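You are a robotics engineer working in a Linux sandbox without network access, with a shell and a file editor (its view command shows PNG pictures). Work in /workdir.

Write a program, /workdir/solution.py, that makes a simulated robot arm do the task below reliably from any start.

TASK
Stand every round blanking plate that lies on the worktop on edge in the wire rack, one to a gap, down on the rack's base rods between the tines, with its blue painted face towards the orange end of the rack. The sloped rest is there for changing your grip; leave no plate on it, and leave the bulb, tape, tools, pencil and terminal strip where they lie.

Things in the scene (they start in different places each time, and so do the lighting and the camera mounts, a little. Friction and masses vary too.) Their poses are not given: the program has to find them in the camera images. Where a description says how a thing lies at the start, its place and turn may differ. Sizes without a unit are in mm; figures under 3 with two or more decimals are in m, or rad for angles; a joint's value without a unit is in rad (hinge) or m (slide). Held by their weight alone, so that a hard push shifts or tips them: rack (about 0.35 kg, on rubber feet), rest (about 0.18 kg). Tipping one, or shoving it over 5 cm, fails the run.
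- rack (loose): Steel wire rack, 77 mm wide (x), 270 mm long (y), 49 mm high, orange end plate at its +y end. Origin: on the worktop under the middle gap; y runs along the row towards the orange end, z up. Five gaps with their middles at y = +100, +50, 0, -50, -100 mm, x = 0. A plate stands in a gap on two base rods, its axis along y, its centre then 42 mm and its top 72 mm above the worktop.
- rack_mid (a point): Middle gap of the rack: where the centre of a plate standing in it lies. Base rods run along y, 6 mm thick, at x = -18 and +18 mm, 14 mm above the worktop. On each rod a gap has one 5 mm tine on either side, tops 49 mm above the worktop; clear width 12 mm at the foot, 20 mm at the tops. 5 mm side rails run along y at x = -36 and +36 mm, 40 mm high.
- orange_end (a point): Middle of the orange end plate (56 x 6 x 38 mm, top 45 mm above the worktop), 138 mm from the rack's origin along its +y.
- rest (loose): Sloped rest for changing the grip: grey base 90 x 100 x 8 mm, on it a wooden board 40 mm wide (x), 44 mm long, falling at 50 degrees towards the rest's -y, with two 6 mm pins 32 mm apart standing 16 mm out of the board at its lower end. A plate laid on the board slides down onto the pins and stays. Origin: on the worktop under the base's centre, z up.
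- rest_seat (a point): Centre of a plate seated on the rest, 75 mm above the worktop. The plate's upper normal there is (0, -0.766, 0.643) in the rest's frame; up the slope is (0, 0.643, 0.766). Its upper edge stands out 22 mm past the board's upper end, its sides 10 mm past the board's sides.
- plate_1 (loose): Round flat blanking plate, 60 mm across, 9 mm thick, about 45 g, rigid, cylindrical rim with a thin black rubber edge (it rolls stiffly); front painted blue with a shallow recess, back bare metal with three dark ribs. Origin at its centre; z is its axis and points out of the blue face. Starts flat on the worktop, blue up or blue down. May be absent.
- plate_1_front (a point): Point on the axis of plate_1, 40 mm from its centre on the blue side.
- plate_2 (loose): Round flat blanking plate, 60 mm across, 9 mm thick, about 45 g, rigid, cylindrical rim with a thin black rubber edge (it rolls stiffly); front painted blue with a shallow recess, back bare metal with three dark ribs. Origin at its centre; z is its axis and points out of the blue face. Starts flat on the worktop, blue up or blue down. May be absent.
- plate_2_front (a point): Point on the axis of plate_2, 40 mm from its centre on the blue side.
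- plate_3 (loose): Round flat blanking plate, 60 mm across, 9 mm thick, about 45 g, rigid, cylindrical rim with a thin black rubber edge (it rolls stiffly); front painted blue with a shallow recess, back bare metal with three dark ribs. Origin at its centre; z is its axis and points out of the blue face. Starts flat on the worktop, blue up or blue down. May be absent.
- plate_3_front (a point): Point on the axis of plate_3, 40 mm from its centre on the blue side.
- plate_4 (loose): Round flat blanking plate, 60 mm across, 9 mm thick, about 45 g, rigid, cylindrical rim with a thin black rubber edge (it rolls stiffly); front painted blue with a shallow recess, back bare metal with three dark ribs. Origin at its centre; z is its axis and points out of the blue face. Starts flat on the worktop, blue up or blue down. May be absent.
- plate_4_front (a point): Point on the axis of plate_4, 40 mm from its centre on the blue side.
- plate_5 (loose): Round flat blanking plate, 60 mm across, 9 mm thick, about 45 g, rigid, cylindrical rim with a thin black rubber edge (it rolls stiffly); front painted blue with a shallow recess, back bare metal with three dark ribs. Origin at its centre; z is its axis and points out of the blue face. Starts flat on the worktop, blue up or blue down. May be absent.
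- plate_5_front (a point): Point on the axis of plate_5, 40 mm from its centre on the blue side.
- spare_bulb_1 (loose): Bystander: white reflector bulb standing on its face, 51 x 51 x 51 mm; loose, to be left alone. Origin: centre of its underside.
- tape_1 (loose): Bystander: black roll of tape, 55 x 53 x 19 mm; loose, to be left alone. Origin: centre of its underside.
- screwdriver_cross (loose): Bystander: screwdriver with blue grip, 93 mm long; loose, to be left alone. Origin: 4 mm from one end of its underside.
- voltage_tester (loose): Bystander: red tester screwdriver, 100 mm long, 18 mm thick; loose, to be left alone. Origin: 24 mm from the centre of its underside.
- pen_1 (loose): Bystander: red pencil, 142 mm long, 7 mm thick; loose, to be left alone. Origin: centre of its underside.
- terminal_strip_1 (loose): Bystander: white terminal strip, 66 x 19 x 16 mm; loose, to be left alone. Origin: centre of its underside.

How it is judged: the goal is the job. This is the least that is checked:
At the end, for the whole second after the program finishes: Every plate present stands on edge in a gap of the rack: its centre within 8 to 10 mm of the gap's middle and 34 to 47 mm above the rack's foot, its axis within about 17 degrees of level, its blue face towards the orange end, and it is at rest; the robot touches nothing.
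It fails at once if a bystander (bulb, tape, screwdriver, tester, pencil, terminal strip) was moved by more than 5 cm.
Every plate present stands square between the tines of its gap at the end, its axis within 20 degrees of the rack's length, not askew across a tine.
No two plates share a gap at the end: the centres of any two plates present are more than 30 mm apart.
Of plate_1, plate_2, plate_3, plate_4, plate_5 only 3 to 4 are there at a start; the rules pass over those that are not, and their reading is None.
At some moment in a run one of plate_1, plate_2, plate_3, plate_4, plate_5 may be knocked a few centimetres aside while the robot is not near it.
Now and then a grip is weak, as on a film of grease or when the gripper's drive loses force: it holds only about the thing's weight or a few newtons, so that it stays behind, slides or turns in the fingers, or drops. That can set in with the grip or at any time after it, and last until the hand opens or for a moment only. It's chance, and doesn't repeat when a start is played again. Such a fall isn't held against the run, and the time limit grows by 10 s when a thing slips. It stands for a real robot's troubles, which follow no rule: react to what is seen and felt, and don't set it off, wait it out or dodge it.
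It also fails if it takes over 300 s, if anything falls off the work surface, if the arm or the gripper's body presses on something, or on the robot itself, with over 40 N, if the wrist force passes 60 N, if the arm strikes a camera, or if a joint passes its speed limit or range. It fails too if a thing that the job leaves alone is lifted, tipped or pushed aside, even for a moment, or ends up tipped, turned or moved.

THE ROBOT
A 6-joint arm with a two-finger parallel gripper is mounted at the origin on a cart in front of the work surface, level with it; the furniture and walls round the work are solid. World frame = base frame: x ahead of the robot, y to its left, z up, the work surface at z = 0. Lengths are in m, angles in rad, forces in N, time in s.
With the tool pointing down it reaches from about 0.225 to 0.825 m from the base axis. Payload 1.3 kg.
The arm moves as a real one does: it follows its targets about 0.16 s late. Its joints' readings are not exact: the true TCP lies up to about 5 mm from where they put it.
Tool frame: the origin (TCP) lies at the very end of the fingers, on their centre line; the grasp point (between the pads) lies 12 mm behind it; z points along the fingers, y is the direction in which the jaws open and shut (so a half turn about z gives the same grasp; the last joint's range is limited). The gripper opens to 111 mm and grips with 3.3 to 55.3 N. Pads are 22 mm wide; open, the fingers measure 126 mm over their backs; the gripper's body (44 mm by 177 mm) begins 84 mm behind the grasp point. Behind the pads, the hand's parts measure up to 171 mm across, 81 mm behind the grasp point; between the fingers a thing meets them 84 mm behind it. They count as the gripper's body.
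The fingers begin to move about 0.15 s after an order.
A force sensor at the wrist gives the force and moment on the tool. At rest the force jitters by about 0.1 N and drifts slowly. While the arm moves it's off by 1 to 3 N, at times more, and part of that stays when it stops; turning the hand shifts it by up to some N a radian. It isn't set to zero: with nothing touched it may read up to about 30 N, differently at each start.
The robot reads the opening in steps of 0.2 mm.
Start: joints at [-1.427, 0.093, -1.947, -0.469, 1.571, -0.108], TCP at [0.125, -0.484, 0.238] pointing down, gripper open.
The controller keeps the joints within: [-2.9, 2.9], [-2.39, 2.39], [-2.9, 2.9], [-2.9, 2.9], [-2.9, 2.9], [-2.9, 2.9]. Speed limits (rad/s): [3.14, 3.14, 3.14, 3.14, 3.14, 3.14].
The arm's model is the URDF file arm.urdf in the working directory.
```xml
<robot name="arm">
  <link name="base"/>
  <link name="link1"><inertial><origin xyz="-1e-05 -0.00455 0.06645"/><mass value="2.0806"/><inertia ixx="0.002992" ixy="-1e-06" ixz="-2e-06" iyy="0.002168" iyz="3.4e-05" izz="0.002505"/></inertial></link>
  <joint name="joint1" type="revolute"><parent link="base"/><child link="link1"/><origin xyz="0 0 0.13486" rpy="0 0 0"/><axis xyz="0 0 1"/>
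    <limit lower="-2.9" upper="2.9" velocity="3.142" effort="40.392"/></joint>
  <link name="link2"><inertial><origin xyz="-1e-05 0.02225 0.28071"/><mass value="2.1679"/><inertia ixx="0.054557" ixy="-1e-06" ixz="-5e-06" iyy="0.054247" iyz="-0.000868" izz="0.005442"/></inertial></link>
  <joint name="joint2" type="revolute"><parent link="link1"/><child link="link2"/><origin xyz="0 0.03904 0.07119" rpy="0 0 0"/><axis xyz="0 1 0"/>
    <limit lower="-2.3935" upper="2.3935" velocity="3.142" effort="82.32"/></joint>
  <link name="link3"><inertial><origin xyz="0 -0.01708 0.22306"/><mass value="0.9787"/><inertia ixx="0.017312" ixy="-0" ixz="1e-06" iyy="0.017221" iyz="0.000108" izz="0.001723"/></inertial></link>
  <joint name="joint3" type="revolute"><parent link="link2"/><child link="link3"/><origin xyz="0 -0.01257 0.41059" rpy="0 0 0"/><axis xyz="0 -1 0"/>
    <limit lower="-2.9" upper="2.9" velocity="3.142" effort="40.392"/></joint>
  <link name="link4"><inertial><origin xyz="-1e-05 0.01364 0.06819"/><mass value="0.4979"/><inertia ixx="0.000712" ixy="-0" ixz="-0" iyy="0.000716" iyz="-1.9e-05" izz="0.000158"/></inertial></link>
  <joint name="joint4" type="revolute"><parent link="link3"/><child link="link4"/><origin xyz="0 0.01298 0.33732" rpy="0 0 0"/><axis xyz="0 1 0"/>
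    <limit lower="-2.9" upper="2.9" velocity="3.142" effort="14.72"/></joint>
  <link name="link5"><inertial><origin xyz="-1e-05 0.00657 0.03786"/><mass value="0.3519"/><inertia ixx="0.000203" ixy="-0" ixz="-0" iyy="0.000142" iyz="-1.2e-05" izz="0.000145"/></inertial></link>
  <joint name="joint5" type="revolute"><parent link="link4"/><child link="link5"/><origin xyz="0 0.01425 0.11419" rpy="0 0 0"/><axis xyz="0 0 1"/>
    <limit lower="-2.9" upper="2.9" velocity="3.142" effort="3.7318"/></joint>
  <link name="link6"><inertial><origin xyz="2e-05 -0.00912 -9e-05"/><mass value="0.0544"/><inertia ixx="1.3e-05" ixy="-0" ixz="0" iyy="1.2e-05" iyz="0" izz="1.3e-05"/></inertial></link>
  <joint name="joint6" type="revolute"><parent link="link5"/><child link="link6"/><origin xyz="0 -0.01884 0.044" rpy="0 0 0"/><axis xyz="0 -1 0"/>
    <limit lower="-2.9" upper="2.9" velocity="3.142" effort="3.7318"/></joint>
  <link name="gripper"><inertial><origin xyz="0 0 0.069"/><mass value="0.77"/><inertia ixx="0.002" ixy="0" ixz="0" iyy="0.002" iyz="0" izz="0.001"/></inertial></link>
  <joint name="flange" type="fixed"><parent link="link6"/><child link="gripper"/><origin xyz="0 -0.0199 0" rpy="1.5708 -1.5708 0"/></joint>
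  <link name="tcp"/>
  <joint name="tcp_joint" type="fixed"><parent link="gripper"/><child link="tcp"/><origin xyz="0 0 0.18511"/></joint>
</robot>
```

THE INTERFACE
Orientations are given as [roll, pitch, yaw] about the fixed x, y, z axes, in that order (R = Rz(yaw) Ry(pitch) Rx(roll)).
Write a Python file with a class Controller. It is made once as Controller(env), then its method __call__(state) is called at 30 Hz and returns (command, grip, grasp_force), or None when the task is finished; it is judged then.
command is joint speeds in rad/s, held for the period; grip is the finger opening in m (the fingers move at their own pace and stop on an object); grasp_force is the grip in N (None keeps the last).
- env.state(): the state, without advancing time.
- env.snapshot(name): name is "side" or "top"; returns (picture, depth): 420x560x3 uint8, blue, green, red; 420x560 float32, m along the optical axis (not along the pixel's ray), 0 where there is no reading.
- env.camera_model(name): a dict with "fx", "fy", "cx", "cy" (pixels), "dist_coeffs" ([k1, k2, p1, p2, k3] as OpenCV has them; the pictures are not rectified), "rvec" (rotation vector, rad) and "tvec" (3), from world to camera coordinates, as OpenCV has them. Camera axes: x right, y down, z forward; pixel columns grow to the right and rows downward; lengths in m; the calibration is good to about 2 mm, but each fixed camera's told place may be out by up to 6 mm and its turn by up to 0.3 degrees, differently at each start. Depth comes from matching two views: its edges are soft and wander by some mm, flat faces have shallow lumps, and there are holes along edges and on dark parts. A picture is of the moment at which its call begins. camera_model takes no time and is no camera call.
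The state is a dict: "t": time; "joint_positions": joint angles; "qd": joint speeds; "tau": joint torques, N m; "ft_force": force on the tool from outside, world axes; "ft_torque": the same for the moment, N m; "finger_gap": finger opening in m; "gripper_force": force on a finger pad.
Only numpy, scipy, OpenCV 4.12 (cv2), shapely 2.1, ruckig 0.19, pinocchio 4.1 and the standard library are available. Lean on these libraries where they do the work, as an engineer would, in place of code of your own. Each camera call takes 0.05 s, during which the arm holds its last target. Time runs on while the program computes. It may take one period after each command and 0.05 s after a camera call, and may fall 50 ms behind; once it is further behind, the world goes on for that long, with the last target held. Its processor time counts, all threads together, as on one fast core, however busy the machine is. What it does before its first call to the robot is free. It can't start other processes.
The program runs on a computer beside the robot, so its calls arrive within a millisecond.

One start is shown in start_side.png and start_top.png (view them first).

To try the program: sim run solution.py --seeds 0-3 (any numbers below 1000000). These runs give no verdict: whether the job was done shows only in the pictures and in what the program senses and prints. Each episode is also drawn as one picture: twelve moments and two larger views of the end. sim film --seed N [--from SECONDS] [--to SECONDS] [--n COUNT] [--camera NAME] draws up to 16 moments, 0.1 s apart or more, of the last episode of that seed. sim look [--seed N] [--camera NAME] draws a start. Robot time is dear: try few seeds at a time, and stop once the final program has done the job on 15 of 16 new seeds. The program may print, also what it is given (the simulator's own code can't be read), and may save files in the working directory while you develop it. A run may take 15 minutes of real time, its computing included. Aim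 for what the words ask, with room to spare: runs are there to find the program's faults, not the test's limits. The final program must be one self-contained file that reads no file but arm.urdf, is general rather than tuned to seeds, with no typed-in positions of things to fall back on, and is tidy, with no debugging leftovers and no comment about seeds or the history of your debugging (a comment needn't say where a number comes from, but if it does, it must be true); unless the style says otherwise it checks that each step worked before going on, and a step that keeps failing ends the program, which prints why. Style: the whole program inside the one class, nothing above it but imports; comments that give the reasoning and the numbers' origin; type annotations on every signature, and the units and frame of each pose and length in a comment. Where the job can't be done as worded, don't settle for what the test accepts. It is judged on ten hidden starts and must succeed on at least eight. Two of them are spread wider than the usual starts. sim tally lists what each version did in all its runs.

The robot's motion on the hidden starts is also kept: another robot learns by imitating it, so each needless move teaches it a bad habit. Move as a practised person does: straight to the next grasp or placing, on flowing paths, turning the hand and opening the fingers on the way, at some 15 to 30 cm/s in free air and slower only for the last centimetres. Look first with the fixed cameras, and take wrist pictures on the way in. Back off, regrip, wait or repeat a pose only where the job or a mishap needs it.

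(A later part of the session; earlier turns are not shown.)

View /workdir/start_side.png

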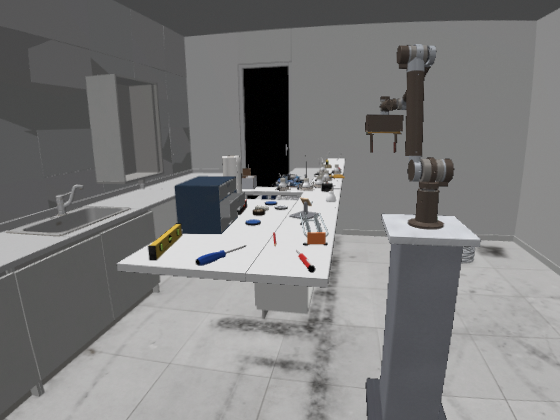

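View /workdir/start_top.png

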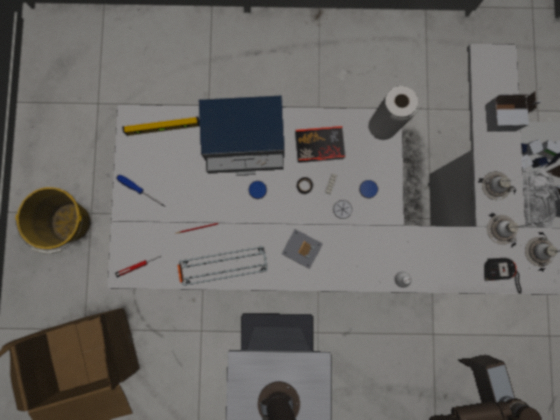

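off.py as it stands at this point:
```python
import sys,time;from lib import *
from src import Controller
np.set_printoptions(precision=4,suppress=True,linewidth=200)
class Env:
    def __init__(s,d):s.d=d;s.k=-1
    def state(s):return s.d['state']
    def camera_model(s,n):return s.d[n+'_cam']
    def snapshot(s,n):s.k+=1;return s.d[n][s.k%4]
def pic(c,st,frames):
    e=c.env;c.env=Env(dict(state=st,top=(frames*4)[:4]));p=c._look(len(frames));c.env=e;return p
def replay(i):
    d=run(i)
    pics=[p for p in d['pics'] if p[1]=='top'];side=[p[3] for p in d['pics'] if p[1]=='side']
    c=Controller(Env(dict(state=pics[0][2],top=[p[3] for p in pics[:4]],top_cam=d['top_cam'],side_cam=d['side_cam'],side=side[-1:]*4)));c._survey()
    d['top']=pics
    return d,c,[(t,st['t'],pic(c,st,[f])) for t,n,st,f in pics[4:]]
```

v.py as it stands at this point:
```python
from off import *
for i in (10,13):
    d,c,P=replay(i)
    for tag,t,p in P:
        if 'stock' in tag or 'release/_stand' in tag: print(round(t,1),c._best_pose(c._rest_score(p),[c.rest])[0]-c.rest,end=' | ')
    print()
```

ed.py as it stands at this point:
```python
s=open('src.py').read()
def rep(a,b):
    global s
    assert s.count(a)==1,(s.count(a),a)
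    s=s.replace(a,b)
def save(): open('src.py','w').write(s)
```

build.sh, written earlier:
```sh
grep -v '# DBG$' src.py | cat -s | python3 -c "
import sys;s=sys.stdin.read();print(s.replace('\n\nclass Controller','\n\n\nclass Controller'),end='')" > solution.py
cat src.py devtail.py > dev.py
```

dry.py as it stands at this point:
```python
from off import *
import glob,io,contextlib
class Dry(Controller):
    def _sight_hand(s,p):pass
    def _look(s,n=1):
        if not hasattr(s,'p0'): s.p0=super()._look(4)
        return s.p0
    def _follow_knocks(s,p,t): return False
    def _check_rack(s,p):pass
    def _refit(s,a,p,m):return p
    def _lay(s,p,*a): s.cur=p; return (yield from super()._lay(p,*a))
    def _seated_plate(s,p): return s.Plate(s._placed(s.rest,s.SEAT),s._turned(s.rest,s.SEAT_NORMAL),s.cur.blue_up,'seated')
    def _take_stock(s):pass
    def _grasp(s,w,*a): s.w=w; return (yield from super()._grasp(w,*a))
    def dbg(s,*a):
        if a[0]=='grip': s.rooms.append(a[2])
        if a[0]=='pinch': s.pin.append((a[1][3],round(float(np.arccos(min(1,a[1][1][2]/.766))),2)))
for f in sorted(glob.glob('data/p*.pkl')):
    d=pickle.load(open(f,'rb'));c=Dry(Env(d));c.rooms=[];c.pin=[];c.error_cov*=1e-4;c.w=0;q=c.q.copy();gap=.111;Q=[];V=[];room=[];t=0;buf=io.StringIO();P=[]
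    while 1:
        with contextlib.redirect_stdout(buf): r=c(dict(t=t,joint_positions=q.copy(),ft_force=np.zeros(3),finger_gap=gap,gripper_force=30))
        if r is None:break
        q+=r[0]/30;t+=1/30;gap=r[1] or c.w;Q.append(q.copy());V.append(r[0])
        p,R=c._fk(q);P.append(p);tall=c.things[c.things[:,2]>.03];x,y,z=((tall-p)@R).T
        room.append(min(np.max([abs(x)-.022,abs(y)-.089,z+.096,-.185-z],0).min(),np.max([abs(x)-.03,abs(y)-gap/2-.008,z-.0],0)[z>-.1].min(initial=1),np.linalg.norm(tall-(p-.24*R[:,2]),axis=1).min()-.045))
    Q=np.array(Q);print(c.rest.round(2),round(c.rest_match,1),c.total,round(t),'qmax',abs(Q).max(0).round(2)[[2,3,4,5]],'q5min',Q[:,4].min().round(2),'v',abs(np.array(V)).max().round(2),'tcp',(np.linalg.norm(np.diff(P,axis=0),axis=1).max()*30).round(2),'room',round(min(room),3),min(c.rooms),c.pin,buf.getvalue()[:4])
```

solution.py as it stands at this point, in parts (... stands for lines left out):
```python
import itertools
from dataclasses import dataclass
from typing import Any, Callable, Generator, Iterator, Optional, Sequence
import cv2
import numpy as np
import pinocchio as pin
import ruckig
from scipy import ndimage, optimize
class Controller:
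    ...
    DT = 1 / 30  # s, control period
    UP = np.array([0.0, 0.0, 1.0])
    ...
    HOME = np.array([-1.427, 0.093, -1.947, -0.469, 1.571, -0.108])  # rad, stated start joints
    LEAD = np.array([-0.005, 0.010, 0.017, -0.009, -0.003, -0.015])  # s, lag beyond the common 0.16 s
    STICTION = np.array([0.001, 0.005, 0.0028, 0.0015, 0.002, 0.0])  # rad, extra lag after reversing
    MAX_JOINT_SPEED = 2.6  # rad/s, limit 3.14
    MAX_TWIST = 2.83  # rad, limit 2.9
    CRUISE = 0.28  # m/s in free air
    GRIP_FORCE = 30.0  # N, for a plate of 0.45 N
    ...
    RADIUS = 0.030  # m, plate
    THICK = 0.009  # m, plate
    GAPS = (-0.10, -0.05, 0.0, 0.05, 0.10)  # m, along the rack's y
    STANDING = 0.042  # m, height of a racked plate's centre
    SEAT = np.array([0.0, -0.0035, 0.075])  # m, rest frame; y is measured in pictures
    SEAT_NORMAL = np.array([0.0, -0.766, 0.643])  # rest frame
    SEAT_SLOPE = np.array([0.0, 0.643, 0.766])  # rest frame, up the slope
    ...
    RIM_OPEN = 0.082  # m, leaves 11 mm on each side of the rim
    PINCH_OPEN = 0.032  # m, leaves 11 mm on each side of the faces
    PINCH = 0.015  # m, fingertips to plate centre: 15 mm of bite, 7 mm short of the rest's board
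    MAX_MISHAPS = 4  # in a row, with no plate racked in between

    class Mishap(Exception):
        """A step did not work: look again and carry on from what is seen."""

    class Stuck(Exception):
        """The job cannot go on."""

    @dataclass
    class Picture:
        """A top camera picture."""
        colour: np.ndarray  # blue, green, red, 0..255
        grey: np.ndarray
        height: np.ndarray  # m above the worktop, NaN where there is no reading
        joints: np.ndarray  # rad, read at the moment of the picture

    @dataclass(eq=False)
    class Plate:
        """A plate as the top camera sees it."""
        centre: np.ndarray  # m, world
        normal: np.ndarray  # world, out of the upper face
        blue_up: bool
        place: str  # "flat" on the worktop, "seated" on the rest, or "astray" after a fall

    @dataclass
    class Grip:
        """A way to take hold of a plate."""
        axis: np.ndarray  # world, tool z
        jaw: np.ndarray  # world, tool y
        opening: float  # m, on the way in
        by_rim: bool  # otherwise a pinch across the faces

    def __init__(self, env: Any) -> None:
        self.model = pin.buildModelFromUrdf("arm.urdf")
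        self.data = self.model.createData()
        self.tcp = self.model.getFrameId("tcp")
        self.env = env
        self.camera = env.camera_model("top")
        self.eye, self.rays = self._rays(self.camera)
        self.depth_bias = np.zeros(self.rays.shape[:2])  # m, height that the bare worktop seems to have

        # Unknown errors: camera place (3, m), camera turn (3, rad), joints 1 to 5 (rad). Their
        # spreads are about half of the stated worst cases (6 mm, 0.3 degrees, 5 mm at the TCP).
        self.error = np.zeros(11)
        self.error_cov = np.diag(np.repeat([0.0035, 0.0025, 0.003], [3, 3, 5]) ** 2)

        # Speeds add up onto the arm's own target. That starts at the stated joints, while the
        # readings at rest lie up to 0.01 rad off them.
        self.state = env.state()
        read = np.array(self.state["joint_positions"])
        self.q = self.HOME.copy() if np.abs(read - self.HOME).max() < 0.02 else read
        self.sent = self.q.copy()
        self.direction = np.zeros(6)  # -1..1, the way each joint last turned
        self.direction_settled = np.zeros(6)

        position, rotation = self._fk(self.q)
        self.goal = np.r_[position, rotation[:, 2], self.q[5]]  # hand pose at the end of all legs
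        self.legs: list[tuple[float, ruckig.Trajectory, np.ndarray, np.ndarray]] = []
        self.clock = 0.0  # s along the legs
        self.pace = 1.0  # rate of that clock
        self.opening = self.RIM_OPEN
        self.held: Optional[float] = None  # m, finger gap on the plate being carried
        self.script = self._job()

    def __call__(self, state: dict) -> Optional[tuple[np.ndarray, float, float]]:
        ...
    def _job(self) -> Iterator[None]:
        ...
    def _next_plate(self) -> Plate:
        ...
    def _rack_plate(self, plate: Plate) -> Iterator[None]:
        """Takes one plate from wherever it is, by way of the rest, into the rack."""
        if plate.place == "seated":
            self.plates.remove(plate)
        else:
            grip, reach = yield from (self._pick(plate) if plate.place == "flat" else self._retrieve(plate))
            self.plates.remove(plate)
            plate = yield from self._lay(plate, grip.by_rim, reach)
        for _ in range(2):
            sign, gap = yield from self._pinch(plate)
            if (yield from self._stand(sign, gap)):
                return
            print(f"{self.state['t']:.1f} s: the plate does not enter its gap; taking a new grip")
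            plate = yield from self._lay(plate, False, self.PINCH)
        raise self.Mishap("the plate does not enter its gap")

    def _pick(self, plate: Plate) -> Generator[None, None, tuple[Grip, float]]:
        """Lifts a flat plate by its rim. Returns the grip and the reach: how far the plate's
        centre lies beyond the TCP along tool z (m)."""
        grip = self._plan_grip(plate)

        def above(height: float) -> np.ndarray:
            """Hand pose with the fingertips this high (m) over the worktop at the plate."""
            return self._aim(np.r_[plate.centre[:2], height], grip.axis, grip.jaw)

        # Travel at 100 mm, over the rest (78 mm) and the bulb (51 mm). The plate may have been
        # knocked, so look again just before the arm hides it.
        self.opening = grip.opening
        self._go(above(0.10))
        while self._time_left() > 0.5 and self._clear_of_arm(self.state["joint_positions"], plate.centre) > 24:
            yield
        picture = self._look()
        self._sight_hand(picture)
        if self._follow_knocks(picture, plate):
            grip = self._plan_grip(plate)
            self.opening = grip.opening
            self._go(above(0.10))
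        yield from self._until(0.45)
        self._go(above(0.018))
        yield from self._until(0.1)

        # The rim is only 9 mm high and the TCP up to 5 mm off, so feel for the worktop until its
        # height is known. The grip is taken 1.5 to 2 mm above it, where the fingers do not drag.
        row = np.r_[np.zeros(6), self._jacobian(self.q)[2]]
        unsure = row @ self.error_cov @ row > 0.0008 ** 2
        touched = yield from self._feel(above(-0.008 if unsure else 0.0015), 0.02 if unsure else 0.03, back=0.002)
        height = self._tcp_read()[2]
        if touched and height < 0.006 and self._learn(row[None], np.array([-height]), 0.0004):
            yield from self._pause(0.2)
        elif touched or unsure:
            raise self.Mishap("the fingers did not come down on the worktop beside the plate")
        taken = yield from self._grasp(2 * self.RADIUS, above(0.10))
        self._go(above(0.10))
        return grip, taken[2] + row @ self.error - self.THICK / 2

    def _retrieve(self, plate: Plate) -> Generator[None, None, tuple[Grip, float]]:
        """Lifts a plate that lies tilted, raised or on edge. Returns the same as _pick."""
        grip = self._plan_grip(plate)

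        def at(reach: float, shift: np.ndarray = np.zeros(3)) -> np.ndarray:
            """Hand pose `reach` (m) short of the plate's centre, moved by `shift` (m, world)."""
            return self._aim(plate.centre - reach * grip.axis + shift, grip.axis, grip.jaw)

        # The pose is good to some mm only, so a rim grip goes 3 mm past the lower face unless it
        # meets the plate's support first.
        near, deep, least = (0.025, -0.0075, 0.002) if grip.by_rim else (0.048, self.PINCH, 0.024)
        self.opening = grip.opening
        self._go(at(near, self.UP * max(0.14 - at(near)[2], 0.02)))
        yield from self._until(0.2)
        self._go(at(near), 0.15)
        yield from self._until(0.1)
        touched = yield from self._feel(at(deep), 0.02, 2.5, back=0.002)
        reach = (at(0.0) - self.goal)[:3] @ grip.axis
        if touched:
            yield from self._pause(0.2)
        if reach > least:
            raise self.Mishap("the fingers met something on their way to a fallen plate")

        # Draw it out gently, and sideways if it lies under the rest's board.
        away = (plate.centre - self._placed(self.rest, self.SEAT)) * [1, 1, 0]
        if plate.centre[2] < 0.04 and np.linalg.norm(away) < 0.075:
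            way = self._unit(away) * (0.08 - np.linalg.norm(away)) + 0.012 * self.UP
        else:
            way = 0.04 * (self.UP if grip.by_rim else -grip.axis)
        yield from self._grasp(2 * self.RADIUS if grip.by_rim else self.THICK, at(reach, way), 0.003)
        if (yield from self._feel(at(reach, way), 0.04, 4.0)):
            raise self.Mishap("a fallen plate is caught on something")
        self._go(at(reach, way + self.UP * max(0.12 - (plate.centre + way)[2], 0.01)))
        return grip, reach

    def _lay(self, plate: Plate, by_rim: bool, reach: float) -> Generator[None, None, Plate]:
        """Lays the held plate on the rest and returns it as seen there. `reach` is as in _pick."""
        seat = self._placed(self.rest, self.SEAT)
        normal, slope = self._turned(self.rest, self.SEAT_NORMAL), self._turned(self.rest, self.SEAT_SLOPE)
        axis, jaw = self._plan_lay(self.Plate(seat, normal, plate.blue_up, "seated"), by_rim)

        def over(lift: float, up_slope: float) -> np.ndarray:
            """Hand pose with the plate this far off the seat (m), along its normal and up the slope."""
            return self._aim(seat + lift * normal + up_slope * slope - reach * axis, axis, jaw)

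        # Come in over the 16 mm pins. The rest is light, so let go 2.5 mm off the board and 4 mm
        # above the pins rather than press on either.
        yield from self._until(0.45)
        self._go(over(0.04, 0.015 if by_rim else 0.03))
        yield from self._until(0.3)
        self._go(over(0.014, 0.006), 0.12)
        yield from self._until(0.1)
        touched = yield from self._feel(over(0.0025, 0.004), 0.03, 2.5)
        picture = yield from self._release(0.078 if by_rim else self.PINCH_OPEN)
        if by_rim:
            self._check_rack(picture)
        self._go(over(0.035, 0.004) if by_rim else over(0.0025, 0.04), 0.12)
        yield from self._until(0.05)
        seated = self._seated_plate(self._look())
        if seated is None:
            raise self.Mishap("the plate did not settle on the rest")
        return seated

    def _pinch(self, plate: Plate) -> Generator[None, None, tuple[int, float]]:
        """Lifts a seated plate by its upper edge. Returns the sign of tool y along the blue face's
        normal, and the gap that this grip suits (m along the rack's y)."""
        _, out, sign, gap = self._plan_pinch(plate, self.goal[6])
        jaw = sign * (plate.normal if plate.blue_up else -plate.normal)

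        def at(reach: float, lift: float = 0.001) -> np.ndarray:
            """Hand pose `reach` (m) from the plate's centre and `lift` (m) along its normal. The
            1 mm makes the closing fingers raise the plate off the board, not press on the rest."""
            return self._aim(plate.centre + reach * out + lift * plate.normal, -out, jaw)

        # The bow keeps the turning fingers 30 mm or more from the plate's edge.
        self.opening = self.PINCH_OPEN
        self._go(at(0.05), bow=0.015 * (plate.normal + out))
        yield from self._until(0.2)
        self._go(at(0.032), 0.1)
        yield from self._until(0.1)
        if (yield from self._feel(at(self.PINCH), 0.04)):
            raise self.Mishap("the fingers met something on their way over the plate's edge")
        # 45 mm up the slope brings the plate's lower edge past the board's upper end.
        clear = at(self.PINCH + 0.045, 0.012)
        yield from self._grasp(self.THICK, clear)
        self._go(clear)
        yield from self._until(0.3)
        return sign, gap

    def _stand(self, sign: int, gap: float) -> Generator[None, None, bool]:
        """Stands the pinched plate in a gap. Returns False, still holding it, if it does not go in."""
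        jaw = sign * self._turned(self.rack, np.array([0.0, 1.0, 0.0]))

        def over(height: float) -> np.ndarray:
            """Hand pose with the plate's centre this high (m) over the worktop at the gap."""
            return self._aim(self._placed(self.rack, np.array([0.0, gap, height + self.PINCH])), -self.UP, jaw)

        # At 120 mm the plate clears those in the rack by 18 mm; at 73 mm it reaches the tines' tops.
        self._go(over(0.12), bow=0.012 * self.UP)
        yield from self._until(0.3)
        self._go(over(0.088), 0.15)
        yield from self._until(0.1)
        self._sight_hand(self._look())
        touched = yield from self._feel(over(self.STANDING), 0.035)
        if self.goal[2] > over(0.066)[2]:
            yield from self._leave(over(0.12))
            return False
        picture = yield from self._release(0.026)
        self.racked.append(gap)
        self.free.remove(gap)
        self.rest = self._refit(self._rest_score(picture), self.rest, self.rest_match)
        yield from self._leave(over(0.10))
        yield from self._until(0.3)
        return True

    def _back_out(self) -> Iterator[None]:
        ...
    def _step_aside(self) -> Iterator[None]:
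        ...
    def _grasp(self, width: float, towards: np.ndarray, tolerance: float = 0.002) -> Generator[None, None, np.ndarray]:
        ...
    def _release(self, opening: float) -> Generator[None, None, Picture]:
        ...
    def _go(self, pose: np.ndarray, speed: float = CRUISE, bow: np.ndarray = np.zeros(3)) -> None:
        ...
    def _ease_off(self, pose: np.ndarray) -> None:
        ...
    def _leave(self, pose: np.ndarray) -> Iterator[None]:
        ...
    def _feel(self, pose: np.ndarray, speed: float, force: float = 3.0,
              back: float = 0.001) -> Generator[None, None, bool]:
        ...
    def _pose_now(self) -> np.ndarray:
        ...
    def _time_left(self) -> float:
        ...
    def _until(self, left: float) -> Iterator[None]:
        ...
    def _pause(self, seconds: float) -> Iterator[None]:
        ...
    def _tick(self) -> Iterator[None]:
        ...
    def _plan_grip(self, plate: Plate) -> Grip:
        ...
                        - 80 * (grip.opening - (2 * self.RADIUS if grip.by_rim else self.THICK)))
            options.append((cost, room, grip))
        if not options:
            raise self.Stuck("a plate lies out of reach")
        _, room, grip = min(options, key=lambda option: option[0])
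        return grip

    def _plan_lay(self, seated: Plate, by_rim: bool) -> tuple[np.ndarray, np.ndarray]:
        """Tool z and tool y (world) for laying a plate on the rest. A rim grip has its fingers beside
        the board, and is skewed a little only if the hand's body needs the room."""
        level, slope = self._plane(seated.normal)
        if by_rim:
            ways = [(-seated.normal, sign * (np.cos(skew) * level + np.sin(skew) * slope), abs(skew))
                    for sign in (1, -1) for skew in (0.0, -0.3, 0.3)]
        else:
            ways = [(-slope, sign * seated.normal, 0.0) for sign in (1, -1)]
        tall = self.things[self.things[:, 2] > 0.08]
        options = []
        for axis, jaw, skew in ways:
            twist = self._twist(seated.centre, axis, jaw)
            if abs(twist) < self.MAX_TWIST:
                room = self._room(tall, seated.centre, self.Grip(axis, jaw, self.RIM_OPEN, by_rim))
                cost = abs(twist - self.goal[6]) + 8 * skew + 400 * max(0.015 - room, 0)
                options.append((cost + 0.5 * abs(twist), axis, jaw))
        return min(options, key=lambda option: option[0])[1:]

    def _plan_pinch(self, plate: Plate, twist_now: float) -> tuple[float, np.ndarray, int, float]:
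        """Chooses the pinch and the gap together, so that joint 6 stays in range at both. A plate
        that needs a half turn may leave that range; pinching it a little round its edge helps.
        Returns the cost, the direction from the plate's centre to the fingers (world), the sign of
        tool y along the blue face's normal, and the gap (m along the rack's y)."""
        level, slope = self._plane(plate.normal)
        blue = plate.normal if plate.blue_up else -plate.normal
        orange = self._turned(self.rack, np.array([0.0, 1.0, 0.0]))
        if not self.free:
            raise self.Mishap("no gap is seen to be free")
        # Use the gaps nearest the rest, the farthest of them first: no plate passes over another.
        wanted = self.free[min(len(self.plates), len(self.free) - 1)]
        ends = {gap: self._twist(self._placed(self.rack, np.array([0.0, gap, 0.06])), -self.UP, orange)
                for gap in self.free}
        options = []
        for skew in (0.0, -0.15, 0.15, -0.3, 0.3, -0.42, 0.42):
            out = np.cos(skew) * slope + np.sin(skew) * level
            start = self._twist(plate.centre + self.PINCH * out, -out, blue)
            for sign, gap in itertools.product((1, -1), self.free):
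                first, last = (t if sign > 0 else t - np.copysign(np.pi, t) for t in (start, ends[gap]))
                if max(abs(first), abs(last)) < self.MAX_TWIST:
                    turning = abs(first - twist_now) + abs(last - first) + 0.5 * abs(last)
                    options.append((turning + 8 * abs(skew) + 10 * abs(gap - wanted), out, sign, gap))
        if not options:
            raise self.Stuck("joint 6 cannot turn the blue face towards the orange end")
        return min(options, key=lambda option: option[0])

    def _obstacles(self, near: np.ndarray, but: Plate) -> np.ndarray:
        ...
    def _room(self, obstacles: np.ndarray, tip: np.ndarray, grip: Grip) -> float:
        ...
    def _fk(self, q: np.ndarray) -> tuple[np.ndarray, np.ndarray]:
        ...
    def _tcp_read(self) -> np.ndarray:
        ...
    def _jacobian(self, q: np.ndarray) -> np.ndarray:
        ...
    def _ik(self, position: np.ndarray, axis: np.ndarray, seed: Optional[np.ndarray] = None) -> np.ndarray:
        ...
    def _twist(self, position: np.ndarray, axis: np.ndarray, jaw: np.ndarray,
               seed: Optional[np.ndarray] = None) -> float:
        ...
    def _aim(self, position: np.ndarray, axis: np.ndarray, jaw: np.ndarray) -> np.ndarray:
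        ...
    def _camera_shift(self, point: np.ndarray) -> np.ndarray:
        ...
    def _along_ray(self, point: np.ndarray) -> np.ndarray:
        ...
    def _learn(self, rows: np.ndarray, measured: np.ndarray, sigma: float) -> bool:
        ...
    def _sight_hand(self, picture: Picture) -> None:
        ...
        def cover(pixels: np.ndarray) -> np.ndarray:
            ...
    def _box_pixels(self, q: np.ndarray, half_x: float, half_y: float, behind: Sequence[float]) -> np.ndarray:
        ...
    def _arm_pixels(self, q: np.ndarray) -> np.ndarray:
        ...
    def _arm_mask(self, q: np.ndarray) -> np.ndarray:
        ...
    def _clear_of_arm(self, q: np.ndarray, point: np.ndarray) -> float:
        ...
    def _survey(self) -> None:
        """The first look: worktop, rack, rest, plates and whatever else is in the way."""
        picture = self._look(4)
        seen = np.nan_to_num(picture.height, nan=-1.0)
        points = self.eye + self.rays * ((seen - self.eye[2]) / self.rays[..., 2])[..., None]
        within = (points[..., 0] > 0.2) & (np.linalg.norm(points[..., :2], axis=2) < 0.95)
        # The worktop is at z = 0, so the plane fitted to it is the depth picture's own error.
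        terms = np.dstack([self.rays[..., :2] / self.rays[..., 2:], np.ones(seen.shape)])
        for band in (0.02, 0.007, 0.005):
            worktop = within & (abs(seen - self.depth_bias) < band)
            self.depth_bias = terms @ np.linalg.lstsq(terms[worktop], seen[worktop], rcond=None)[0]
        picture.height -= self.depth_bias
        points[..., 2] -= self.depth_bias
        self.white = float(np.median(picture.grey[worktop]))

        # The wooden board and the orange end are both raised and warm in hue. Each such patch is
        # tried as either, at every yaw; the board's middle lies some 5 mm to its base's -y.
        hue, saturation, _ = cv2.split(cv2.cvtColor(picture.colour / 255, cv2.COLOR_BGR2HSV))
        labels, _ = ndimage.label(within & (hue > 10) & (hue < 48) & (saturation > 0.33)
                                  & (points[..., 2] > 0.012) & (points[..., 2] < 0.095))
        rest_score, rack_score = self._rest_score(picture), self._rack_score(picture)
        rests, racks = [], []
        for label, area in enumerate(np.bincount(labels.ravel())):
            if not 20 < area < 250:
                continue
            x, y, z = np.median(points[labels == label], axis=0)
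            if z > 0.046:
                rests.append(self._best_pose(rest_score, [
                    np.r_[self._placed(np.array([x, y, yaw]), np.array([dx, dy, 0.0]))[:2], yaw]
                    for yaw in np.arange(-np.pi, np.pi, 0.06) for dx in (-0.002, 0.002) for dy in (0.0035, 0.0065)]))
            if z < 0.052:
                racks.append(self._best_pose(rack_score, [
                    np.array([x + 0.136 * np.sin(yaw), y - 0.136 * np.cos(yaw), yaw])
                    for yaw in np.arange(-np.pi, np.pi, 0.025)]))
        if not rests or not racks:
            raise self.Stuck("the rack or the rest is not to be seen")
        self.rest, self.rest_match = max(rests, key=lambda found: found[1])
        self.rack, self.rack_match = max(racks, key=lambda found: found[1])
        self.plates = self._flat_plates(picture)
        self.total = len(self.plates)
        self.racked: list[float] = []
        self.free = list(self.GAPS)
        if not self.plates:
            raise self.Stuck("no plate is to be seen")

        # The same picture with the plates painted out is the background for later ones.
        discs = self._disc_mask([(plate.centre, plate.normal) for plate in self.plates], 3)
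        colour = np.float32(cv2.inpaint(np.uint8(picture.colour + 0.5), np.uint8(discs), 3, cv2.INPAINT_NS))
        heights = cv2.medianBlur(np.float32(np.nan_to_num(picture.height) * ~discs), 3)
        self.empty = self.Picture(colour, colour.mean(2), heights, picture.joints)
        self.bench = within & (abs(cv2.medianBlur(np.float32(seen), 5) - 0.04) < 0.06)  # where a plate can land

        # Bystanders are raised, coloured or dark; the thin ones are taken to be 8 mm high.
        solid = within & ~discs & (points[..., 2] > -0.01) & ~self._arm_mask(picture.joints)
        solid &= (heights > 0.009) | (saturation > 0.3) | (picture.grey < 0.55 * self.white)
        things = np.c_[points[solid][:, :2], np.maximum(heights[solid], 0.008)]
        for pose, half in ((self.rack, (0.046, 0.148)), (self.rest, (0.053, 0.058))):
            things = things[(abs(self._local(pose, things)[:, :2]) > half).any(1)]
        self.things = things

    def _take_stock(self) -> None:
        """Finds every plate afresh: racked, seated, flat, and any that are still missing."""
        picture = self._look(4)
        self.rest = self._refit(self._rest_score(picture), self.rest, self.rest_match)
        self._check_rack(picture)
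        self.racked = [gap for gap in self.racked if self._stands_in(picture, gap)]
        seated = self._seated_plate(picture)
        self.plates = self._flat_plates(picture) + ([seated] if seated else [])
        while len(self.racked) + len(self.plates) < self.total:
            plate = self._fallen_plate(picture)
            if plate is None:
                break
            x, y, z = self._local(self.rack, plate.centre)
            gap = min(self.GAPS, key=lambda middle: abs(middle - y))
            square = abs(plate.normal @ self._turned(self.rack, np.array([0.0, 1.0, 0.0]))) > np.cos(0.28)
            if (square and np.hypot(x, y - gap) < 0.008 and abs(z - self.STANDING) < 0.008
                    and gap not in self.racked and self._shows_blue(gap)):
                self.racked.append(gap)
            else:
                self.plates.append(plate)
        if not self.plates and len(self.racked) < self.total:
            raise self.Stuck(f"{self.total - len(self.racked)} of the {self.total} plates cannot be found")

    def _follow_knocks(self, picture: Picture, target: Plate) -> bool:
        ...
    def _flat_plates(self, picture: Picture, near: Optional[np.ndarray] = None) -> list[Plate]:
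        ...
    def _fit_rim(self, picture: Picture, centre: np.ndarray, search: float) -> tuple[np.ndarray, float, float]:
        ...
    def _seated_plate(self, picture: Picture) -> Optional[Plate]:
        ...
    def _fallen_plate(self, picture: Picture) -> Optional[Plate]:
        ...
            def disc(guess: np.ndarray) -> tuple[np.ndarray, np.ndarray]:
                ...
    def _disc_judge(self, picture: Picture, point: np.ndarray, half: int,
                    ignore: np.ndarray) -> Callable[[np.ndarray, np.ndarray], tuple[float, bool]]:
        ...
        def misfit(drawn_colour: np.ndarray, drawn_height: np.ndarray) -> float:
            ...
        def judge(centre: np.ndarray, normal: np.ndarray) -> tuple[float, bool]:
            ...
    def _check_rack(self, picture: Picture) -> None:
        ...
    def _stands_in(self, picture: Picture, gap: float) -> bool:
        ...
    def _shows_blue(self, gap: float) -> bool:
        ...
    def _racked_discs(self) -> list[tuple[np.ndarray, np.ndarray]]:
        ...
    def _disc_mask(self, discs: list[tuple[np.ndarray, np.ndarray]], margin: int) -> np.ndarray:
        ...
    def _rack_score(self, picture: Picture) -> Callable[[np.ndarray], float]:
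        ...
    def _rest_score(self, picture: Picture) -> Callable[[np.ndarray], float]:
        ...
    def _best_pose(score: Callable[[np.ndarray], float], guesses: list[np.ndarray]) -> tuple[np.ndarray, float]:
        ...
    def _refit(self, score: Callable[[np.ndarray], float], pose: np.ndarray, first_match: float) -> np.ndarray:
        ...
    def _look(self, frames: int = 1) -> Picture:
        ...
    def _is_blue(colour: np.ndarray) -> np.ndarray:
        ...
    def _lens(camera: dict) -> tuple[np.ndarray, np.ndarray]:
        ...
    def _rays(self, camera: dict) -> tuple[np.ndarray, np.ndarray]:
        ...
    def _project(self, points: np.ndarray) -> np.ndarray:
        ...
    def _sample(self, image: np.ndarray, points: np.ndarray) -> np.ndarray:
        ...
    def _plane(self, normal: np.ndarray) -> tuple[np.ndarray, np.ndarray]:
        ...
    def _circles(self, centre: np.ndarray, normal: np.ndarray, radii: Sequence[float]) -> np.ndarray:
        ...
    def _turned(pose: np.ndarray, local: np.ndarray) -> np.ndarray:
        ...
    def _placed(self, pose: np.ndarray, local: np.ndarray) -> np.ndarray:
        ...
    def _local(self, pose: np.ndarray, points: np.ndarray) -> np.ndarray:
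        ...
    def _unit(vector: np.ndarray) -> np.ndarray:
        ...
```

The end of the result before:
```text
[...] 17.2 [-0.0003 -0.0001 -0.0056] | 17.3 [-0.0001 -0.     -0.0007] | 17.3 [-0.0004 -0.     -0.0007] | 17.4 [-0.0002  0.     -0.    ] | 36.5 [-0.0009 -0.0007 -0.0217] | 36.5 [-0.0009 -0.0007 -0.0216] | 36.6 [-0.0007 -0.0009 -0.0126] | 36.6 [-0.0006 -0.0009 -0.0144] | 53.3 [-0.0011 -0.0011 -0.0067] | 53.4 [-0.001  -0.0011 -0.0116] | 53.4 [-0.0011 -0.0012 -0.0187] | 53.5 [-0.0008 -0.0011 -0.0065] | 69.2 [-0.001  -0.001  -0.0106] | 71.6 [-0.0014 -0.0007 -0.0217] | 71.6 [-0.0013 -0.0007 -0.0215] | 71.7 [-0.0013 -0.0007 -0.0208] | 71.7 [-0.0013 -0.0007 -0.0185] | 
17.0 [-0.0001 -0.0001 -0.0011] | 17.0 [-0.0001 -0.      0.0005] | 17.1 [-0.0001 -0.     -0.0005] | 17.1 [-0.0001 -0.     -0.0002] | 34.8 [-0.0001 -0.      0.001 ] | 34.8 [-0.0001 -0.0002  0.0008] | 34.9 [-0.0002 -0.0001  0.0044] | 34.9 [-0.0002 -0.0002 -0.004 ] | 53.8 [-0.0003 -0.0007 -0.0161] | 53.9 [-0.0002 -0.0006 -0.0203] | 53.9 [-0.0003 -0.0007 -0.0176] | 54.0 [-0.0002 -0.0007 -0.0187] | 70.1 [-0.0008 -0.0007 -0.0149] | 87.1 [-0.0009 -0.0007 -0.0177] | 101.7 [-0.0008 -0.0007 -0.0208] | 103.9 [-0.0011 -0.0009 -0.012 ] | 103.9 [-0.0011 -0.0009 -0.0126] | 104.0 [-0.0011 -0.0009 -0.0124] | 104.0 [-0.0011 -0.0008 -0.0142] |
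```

```bash
cd /workdir; cat >> dry.py <<'E'
    k=int(np.argmin(room))
    if room[k]<.014:
        p,R=c._fk(Q[k]);x,y,z=((tall-p)@R).T;b=np.max([abs(x)-.022,abs(y)-.089,z+.096,-.185-z],0);j=b.argmin()
        print('      t',round(k/30,1),'tcp',p.round(3),'axis',R[:,2].round(2),'body',b[j].round(3),tall[j].round(3),'near',tall[np.linalg.norm(tall-p,axis=1).argmin()].round(3))
E
python3 dry.py | grep '^     '; cat > v.py <<'E'
from off import *
c=Controller(Env(load(1)));c._survey();T=c.things
for x in np.arange(.66,.8,.01):
    print(round(x,2),[int(1000*T[(abs(T[:,0]-x)<.005)&(abs(T[:,1]-y)<.015),2].max(initial=0)) for y in np.arange(-.45,.3,.03)])
E
python3 v.py
```

```text
      t 19.1 tcp [ 0.621 -0.006  0.002] axis [ 0. -0. -1.] body 0.013 [0.71  0.054 0.087] near [0.719 0.015 0.031]
      t 19.2 tcp [0.661 0.069 0.06 ] axis [ 0.01  0.   -1.  ] body 0.043 [0.725 0.132 0.119] near [0.693 0.083 0.059]
      t 4.8 tcp [0.63  0.079 0.005] axis [ 0.  0. -1.] body 0.012 [0.699 0.158 0.089] near [0.697 0.088 0.031]
      t 33.6 tcp [ 0.638 -0.035  0.002] axis [-0.  0. -1.] body 0.013 [ 0.711 -0.     0.086] near [ 0.713 -0.003  0.033]
      t 49.3 tcp [0.648 0.    0.068] axis [ 0.01 -0.   -1.  ] body 0.036 [0.721 0.116 0.131] near [0.699 0.007 0.066]
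      t 34.0 tcp [ 0.635 -0.023  0.002] axis [ 0. -0. -1.] body 0.012 [0.705 0.056 0.086] near [ 0.713 -0.005  0.031]
      t 16.8 tcp [ 0.641 -0.013  0.104] axis [ 0.01 -0.   -1.  ] body 0.028 [0.744 0.039 0.172] near [0.705 0.005 0.088]
      t 18.3 tcp [0.648 0.016 0.001] axis [-0.  0. -1.] body 0.012 [0.711 0.011 0.087] near [0.715 0.02  0.03 ]
      t 18.4 tcp [0.643 0.09  0.06 ] axis [ 0.02  0.   -1.  ] body 0.034 [0.728 0.194 0.142] near [0.691 0.089 0.061]
      t 17.3 tcp [ 0.633 -0.07   0.002] axis [-0.  0. -1.] body 0.012 [ 0.711 -0.001  0.085] near [ 0.714 -0.007  0.034]
      t 23.3 tcp [ 0.602 -0.109  0.107] axis [-0.49 -0.43 -0.76] body 0.012 [0.746 0.01  0.169] near [0.71  0.006 0.083]
      t 45.0 tcp [ 0.651 -0.04   0.105] axis [ 0.01 -0.   -1.  ] body 0.027 [0.752 0.013 0.174] near [ 0.71  -0.008  0.091]
      t 5.3 tcp [0.642 0.066 0.053] axis [ 0.02  0.   -1.  ] body 0.036 [0.728 0.172 0.153] near [0.694 0.095 0.046]
0.66 [0, 0, 0, 0, 0, 0, 0, 0, 0, 0, 0, 0, 0, 0, 0, 0, 0, 0, 0, 0, 0, 0, 0, 0, 0]
0.67 [0, 0, 0, 0, 0, 0, 0, 13, 0, 0, 0, 0, 0, 0, 0, 0, 0, 0, 0, 0, 0, 0, 0, 0, 0]
0.68 [0, 0, 0, 0, 0, 0, 12, 13, 0, 0, 8, 10, 0, 0, 0, 0, 0, 0, 0, 0, 0, 0, 0, 0, 0]
0.69 [0, 0, 0, 0, 0, 0, 12, 13, 0, 0, 13, 14, 0, 0, 0, 0, 0, 0, 86, 86, 23, 82, 88, 0, 0]
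0.7 [0, 0, 0, 0, 0, 0, 12, 10, 0, 0, 12, 14, 9, 0, 0, 0, 78, 89, 93, 93, 89, 90, 88, 72, 0]
0.71 [0, 0, 0, 0, 0, 0, 11, 0, 0, 0, 14, 15, 8, 0, 0, 90, 90, 90, 89, 83, 86, 86, 74, 59, 0]
0.72 [0, 0, 0, 0, 0, 0, 0, 0, 0, 0, 15, 15, 0, 0, 0, 85, 81, 76, 72, 71, 68, 66, 63, 63, 0]
0.73 [0, 0, 0, 0, 0, 0, 0, 0, 0, 0, 15, 15, 0, 0, 0, 69, 67, 68, 142, 169, 171, 173, 174, 161, 0]
0.74 [0, 0, 0, 0, 0, 0, 0, 0, 0, 0, 0, 0, 20, 22, 0, 165, 170, 171, 173, 174, 173, 175, 177, 169, 0]
0.75 [0, 0, 0, 0, 0, 0, 0, 0, 0, 0, 20, 24, 25, 23, 0, 173, 174, 173, 174, 174, 174, 174, 177, 170, 16]
0.76 [0, 0, 0, 0, 0, 0, 0, 0, 20, 22, 24, 26, 21, 17, 10, 173, 175, 175, 174, 176, 175, 173, 176, 169, 19]
0.77 [0, 0, 0, 0, 0, 0, 0, 0, 20, 21, 22, 13, 13, 10, 16, 173, 175, 175, 174, 175, 175, 174, 175, 158, 36]
0.78 [0, 0, 0, 0, 0, 0, 0, 0, 11, 10, 10, 9, 12, 8, 18, 173, 174, 175, 174, 175, 175, 173, 174, 160, 36]
0.79 [0, 0, 0, 0, 0, 0, 0, 0, 12, 8, 8, 9, 11, 14, 14, 173, 173, 174, 174, 174, 175, 173, 174, 168, 44]
0.8 [0, 0, 0, 0, 0, 0, 0, 0, 14, 9, 9, 17, 15, 15, 0, 173, 173, 175, 174, 175, 175, 174, 174, 168, 13]
```

```bash
cd /workdir; python3 - <<'E'
import ed
from ed import *
rep("np.maximum(heights[solid], 0.008)]","np.maximum(1.15 * heights[solid], 0.008)]")
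rep("        # Bystanders are raised, coloured or dark; the thin ones are taken to be 8 mm high.\n","        # Bystanders are raised, coloured or dark. The soft depth picture makes narrow tops too low,\n        # so their heights get 15 % added, and are 8 mm at least.\n")
rep('''            in_the_open = plate.place == "flat" and self._way_from_under(plate) is None
            grip, reach = yield from (self._pick(plate) if in_the_open else self._retrieve(plate))
''','''            grip, reach = yield from (self._pick(plate) if plate.place == "flat" else self._retrieve(plate))
''')
rep('tilted, raised, on edge or tucked away','tilted, raised or on edge')
rep('''        def above(height: float) -> np.ndarray:
            """Hand pose with the fingertips this high (m) over the worktop at the plate."""
            return self._aim(np.r_[plate.centre[:2], height], grip.axis, grip.jaw)
''','''        def above(height: float, shift: np.ndarray = np.zeros(3)) -> np.ndarray:
            """Hand pose with the fingertips this high (m) at the plate, moved by `shift` (m, world)."""
            return self._aim(np.r_[plate.centre[:2], height] + shift, grip.axis, grip.jaw)
''')
rep('''        taken = yield from self._grasp(2 * self.RADIUS, above(0.10))
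        self._go(above(0.10))
''','''        aside = self._way_from_under(plate)
        taken = yield from self._grasp(2 * self.RADIUS, above(0.002, aside) if aside.any() else above(0.10))
        if aside.any():
            self._go(above(0.002, aside), 0.1)
            yield from self._until(0.15)
        self._go(above(0.10, aside))
''')
rep("        if way is None:\n","        if not way.any():\n")
rep('''-> Optional[np.ndarray]:
        """For a low plate partly under the rack's rail or the rest's board, the shift (m, world)
        that frees it; None if it can be lifted as it lies."""''','''-> np.ndarray:
        """The shift (m, world) that frees a low plate lying partly under something, such as the rack's
        rail or the rest's board; zero if it can be lifted as it lies."""''')
rep("len(over) < 2:\n            return None","len(over) < 2:\n            return np.zeros(3)")
# pinch reach grows with skew
rep('''    def __init__(self''','''    @dataclass
    class Pinch:
        """A grip on the seated plate's upper edge, and the gap that it suits."""
        out: np.ndarray  # world, from the plate's centre towards the hand
        reach: float  # m, from the fingertips to the plate's centre
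        sign: int  # +1 if tool y points out of the blue face
        gap: float  # m, along the rack's y

    def __init__(self''')
rep('''            sign, gap = yield from self._pinch(plate)
            if (yield from self._stand(sign, gap)):''','''            pinch = self._plan_pinch(plate)
            yield from self._pinch(plate, pinch)
            if (yield from self._stand(pinch)):''')
rep("self._lay(plate, False, self.PINCH)","self._lay(plate, False, pinch.reach)")
rep('''    def _pinch(self, plate: Plate) -> Generator[None, None, tuple[int, float]]:
        """Lifts a seated plate by its upper edge. Returns the sign of tool y along the blue face's
        normal, and the gap that this grip suits (m along the rack's y)."""
        _, out, sign, gap = self._plan_pinch(plate, self.goal[6])
        jaw = sign *''','''    def _pinch(self, plate: Plate, pinch: Pinch) -> Iterator[None]:
        """Lifts a seated plate off the rest by its upper edge."""
        jaw = pinch.sign *''')
rep("plate.centre + reach * out + lift * plate.normal, -out, jaw","plate.centre + reach * pinch.out + lift * plate.normal, -pinch.out, jaw")
rep("(plate.normal + out)","(plate.normal + pinch.out)")
rep("self._feel(at(self.PINCH), 0.04)","self._feel(at(pinch.reach), 0.04)")
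rep("at(self.PINCH + 0.045, 0.012)","at(pinch.reach + 0.045, 0.012)")
rep("        return sign, gap\n","")
rep("def _stand(self, sign: int, gap: float)","def _stand(self, pinch: Pinch)")
rep("jaw = sign * self._turned(self.rack","jaw = pinch.sign * self._turned(self.rack")
rep("np.array([0.0, gap, height + self.PINCH])","np.array([0.0, pinch.gap, height + pinch.reach])")
rep("        self.racked.append(gap)\n        self.free.remove(gap)","        self.racked.append(pinch.gap)\n        self.free.remove(pinch.gap)")
rep("def _plan_pinch(self, plate: Plate, twist_now: float) -> tuple[float, np.ndarray, int, float]:","def _plan_pinch(self, plate: Plate) -> Pinch:")
rep('''helps.
        Returns the cost, the direction from the plate's centre to the fingers (world), the sign of
        tool y along the blue face's normal, and the gap (m along the rack's y)."""''','''helps."""''')
rep("(0.0, -0.15, 0.15, -0.3, 0.3, -0.42, 0.42)","(0.0, -0.15, 0.15, -0.3, 0.3, -0.4, 0.4, -0.5, 0.5)")
rep('''            start = self._twist(plate.centre + self.PINCH * out, -out, blue)
''','''            reach = self.PINCH + 0.008 * abs(skew)  # keeps the pad's lower corner off the board
            start = self._twist(plate.centre + reach * out, -out, blue)
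''')
rep("abs(first - twist_now)","abs(first - self.goal[6])")
rep("10 * abs(gap - wanted), out, sign, gap))","20 * abs(gap - wanted),\n                                    self.Pinch(out, reach, sign, gap)))")
rep('''self.free)  # DBG
        return min(options, key=lambda option: option[0])''','''self.free)  # DBG
        return min(options, key=lambda option: option[0])[1]''')
rep("self._plan_lay(self.Plate(seat, normal, plate.blue_up, \"seated\"), by_rim)","self._plan_lay(seat, normal, by_rim)")
rep("def _plan_lay(self, seated: Plate, by_rim: bool)","def _plan_lay(self, seat: np.ndarray, normal: np.ndarray, by_rim: bool)")
ed.s=ed.s.replace("seated.normal","normal").replace("seated.centre","seat")
rep('''for laying a plate on the rest. A rim grip has its fingers beside
        the board, and is skewed a little only if the hand's body needs the room."""''','''for laying a plate on the seat (m, world). A rim grip has its
        fingers beside the board, and is skewed a little only if the hand's body needs the room."""''')
rep("def _lay(self, plate: Plate, by_rim","def _lay(self, by_rim")
rep("self._lay(plate, grip.by_rim","self._lay(grip.by_rim");rep("self._lay(plate, False","self._lay(False")
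save()
s=open('dry.py').read()
s=s.replace("def _lay(s,p,*a): s.cur=p; return (yield from super()._lay(p,*a))","def _pick(s,p): s.cur=p; return (yield from super()._pick(p))").replace("(a[1][3],round(float(np.arccos(min(1,a[1][1][2]/.766))),2))","(a[1][1].gap,round((a[1][1].reach-.015)/.008,2))")
open('dry.py','w').write(s)
E
python3 dry.py | cut -c1-200 | grep -B1 -e '^    ' -e stop -e Err; python3 dry.py | grep -c done
echo '{1:U(.6,1.9),3:U(1.2,2.2),5:U(.3,.9)}' > drops.txt; sh build.sh; sim run dev.py --seeds 17-19
```

```text
[0.48 0.13 0.39] 9.3 3 45 qmax [2.62 1.21 2.28 2.58] q5min 0.87 v 2.0 tcp 0.29 room 0.012 0.0129 [(0.0, 0.0), (-0.05, 0.0), (-0.1, 0.0)] done
      t 19.3 tcp [ 0.622 -0.006  0.014] axis [ 0.01 -0.   -1.  ] body 0.012 [0.71  0.054 0.099] near [0.719 0.015 0.036]
[0.53 0.1  0.14] 8.0 4 61 qmax [2.62 1.17 2.37 2.8 ] q5min 0.89 v 2.0 tcp 0.3 room -0.002 0.0136 [(0.05, 0.0), (0.0, 0.0), (-0.05, 0.15), (-0.1, 0.0)] done
      t 19.2 tcp [0.661 0.069 0.06 ] axis [ 0.01  0.   -1.  ] body 0.043 [0.725 0.135 0.13 ] near [0.693 0.083 0.068]
[0.57 0.07 0.56] 8.1 3 47 qmax [2.62 1.42 2.16 2.82] q5min 0.9 v 2.0 tcp 0.29 room 0.013 0.014 [(0.0, 0.0), (-0.05, 0.0), (-0.1, 0.0)] done
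      t 36.6 tcp [0.57  0.066 0.077] axis [-0.41  0.65 -0.64] body 0.013 [0.701 0.047 0.103] near [0.689 0.091 0.071]
--
[ 0.59 -0.05 -0.27] 8.4 3 45 qmax [2.62 1.38 2.42 2.72] q5min 0.92 v 2.0 tcp 0.29 room 0.012 0.012 [(0.0, 0.0), (-0.05, 0.0), (-0.1, 0.0)] done
      t 31.1 tcp [ 0.663 -0.055  0.105] axis [ 0.01 -0.   -1.  ] body 0.012 [0.747 0.008 0.19 ] near [0.716 0.003 0.089]
--
[0.56 0.13 0.72] 8.2 4 60 qmax [2.62 1.5  2.13 2.77] q5min 0.91 v 2.0 tcp 0.29 room 0.009 0.014 [(0.05, 0.0), (0.0, 0.0), (-0.05, 0.0), (-0.1, 0.0)] done
      t 51.7 tcp [0.576 0.111 0.098] axis [-0.5   0.57 -0.65] body 0.009 [0.729 0.093 0.195] near [0.68  0.116 0.078]
--
[ 0.43 -0.07 -0.05] 6.6 4 61 qmax [2.62 1.11 2.26 2.81] q5min 0.88 v 2.0 tcp 0.29 room 0.007 0.014 [(0.05, 0.0), (0.0, 0.3), (-0.05, 0.0), (-0.1, 0.0)] done
      t 16.8 tcp [ 0.641 -0.013  0.104] axis [ 0.01 -0.   -1.  ] body 0.015 [0.738 0.039 0.187] near [0.705 0.005 0.101]
--
[ 0.54  0.13 -0.11] 8.3 3 47 qmax [2.62 1.18 2.44 2.59] q5min 0.96 v 2.0 tcp 0.29 room 0.008 0.014 [(0.0, 0.0), (-0.05, 0.0), (-0.1, 0.0)] done
      t 17.0 tcp [0.645 0.023 0.087] axis [-0.  0. -1.] body 0.037 [0.752 0.006 0.164] near [0.71  0.029 0.094]
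--
[ 0.47 -0.08 -0.  ] 7.9 4 61 qmax [2.62 1.15 2.26 2.82] q5min 0.87 v 2.0 tcp 0.29 room 0.009 0.01 [(0.05, 0.0), (0.0, 0.4), (0.1, 0.0), (-0.1, 0.0)] done
      t 18.1 tcp [0.641 0.09  0.017] axis [ 0.01  0.   -1.  ] body 0.009 [0.695 0.175 0.105] near [0.692 0.091 0.036]
--
[ 0.59 -0.13 -0.84] 7.4 3 44 qmax [2.62 1.62 2.42 2.28] q5min 1.07 v 2.0 tcp 0.29 room -0.003 0.014 [(0.0, 0.0), (-0.05, 0.0), (-0.1, 0.0)] done
      t 23.2 tcp [ 0.607 -0.108  0.112] axis [-0.48 -0.43 -0.77] body -0.003 [0.746 0.01  0.195] near [0.71  0.006 0.095]
[ 0.54 -0.05  0.53] 7.6 4 59 qmax [2.62 1.72 2.06 2.7 ] q5min 0.95 v 2.03 tcp 0.29 room 0.007 0.0121 [(0.05, 0.0), (0.0, 0.0), (-0.05, 0.0), (-0.1, 0.0)] done
      t 45.0 tcp [ 0.66  -0.056  0.104] axis [ 0.01 -0.   -1.  ] body 0.007 [ 0.742 -0.001  0.194] near [ 0.712 -0.011  0.096]
--
[ 0.45 -0.1   0.18] 6.7 3 48 qmax [2.62 1.53 2.14 2.82] q5min 0.88 v 2.0 tcp 0.29 room 0.011 0.014 [(0.0, 0.0), (-0.05, 0.0), (-0.1, 0.0)] done
      t 5.3 tcp [0.642 0.066 0.06 ] axis [ 0.02  0.   -1.  ] body 0.036 [0.728 0.172 0.176] near [0.694 0.095 0.053]
32
seed 17: ran (89.13 s, 2.01 s of it while the program computed)
  peaks (forces smoothed over 0.04 s; joint_speed as a share of its limit): {'wrist_N': 6.62, 'joint_speed': 0.66}
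  printed:
    6.8 s: the plate slipped out of the fingers
    12.8 s: the grip feels weak; gripping again
    13.9 s: the grip feels weak; gripping again
    24.1 s: the plate slipped out of the fingers
    39.8 s: the plate slipped out of the fingers
    66.1 s: the grip feels weak; gripping again
    done: 4 plates stand in the rack
    log 15 [ 0.0032 -0.0035  0.0013 -0.0006 -0.0018 -0.0011  0.0026 -0.0001  0.004  -0.0009  0.0015]
seed 18: ran (90.53 s, 3.58 s of it while the program computed)
  peaks (forces smoothed over 0.04 s; joint_speed as a share of its limit): {'wrist_N': 4.49, 'joint_speed': 0.66}
  printed:
    7.4 s: the plate slipped out of the fingers
    22.5 s: the plate slipped out of the fingers
    38.4 s: the plate slipped out of the fingers
    done: 4 plates stand in the rack
    log 16 [-0.0012 -0.005   0.0034 -0.0012  0.0012 -0.0006  0.0023 -0.0017  0.0015  0.0009 -0.    ]
seed 19: ran (78.07 s, 1.77 s of it while the program computed)
  peaks (forces smoothed over 0.04 s; joint_speed as a share of its limit): {'wrist_N': 6.07, 'joint_speed': 0.66}
  printed:
    7.3 s: the plate slipped out of the fingers
    38.8 s: the plate slipped out of the fingers
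    done: 4 plates stand in the rack
    log 14 [-0.0011 -0.0091  0.0042  0.0015  0.0015 -0.0015  0.0049  0.0005  0.0051  0.0004  0.0006]
seed 17 drawn, picture: /workdir/pics/film_50_17.png
seed 18 drawn, picture: /workdir/pics/film_50_18.png
seed 19 drawn, picture: /workdir/pics/film_50_19.png
3 run
```

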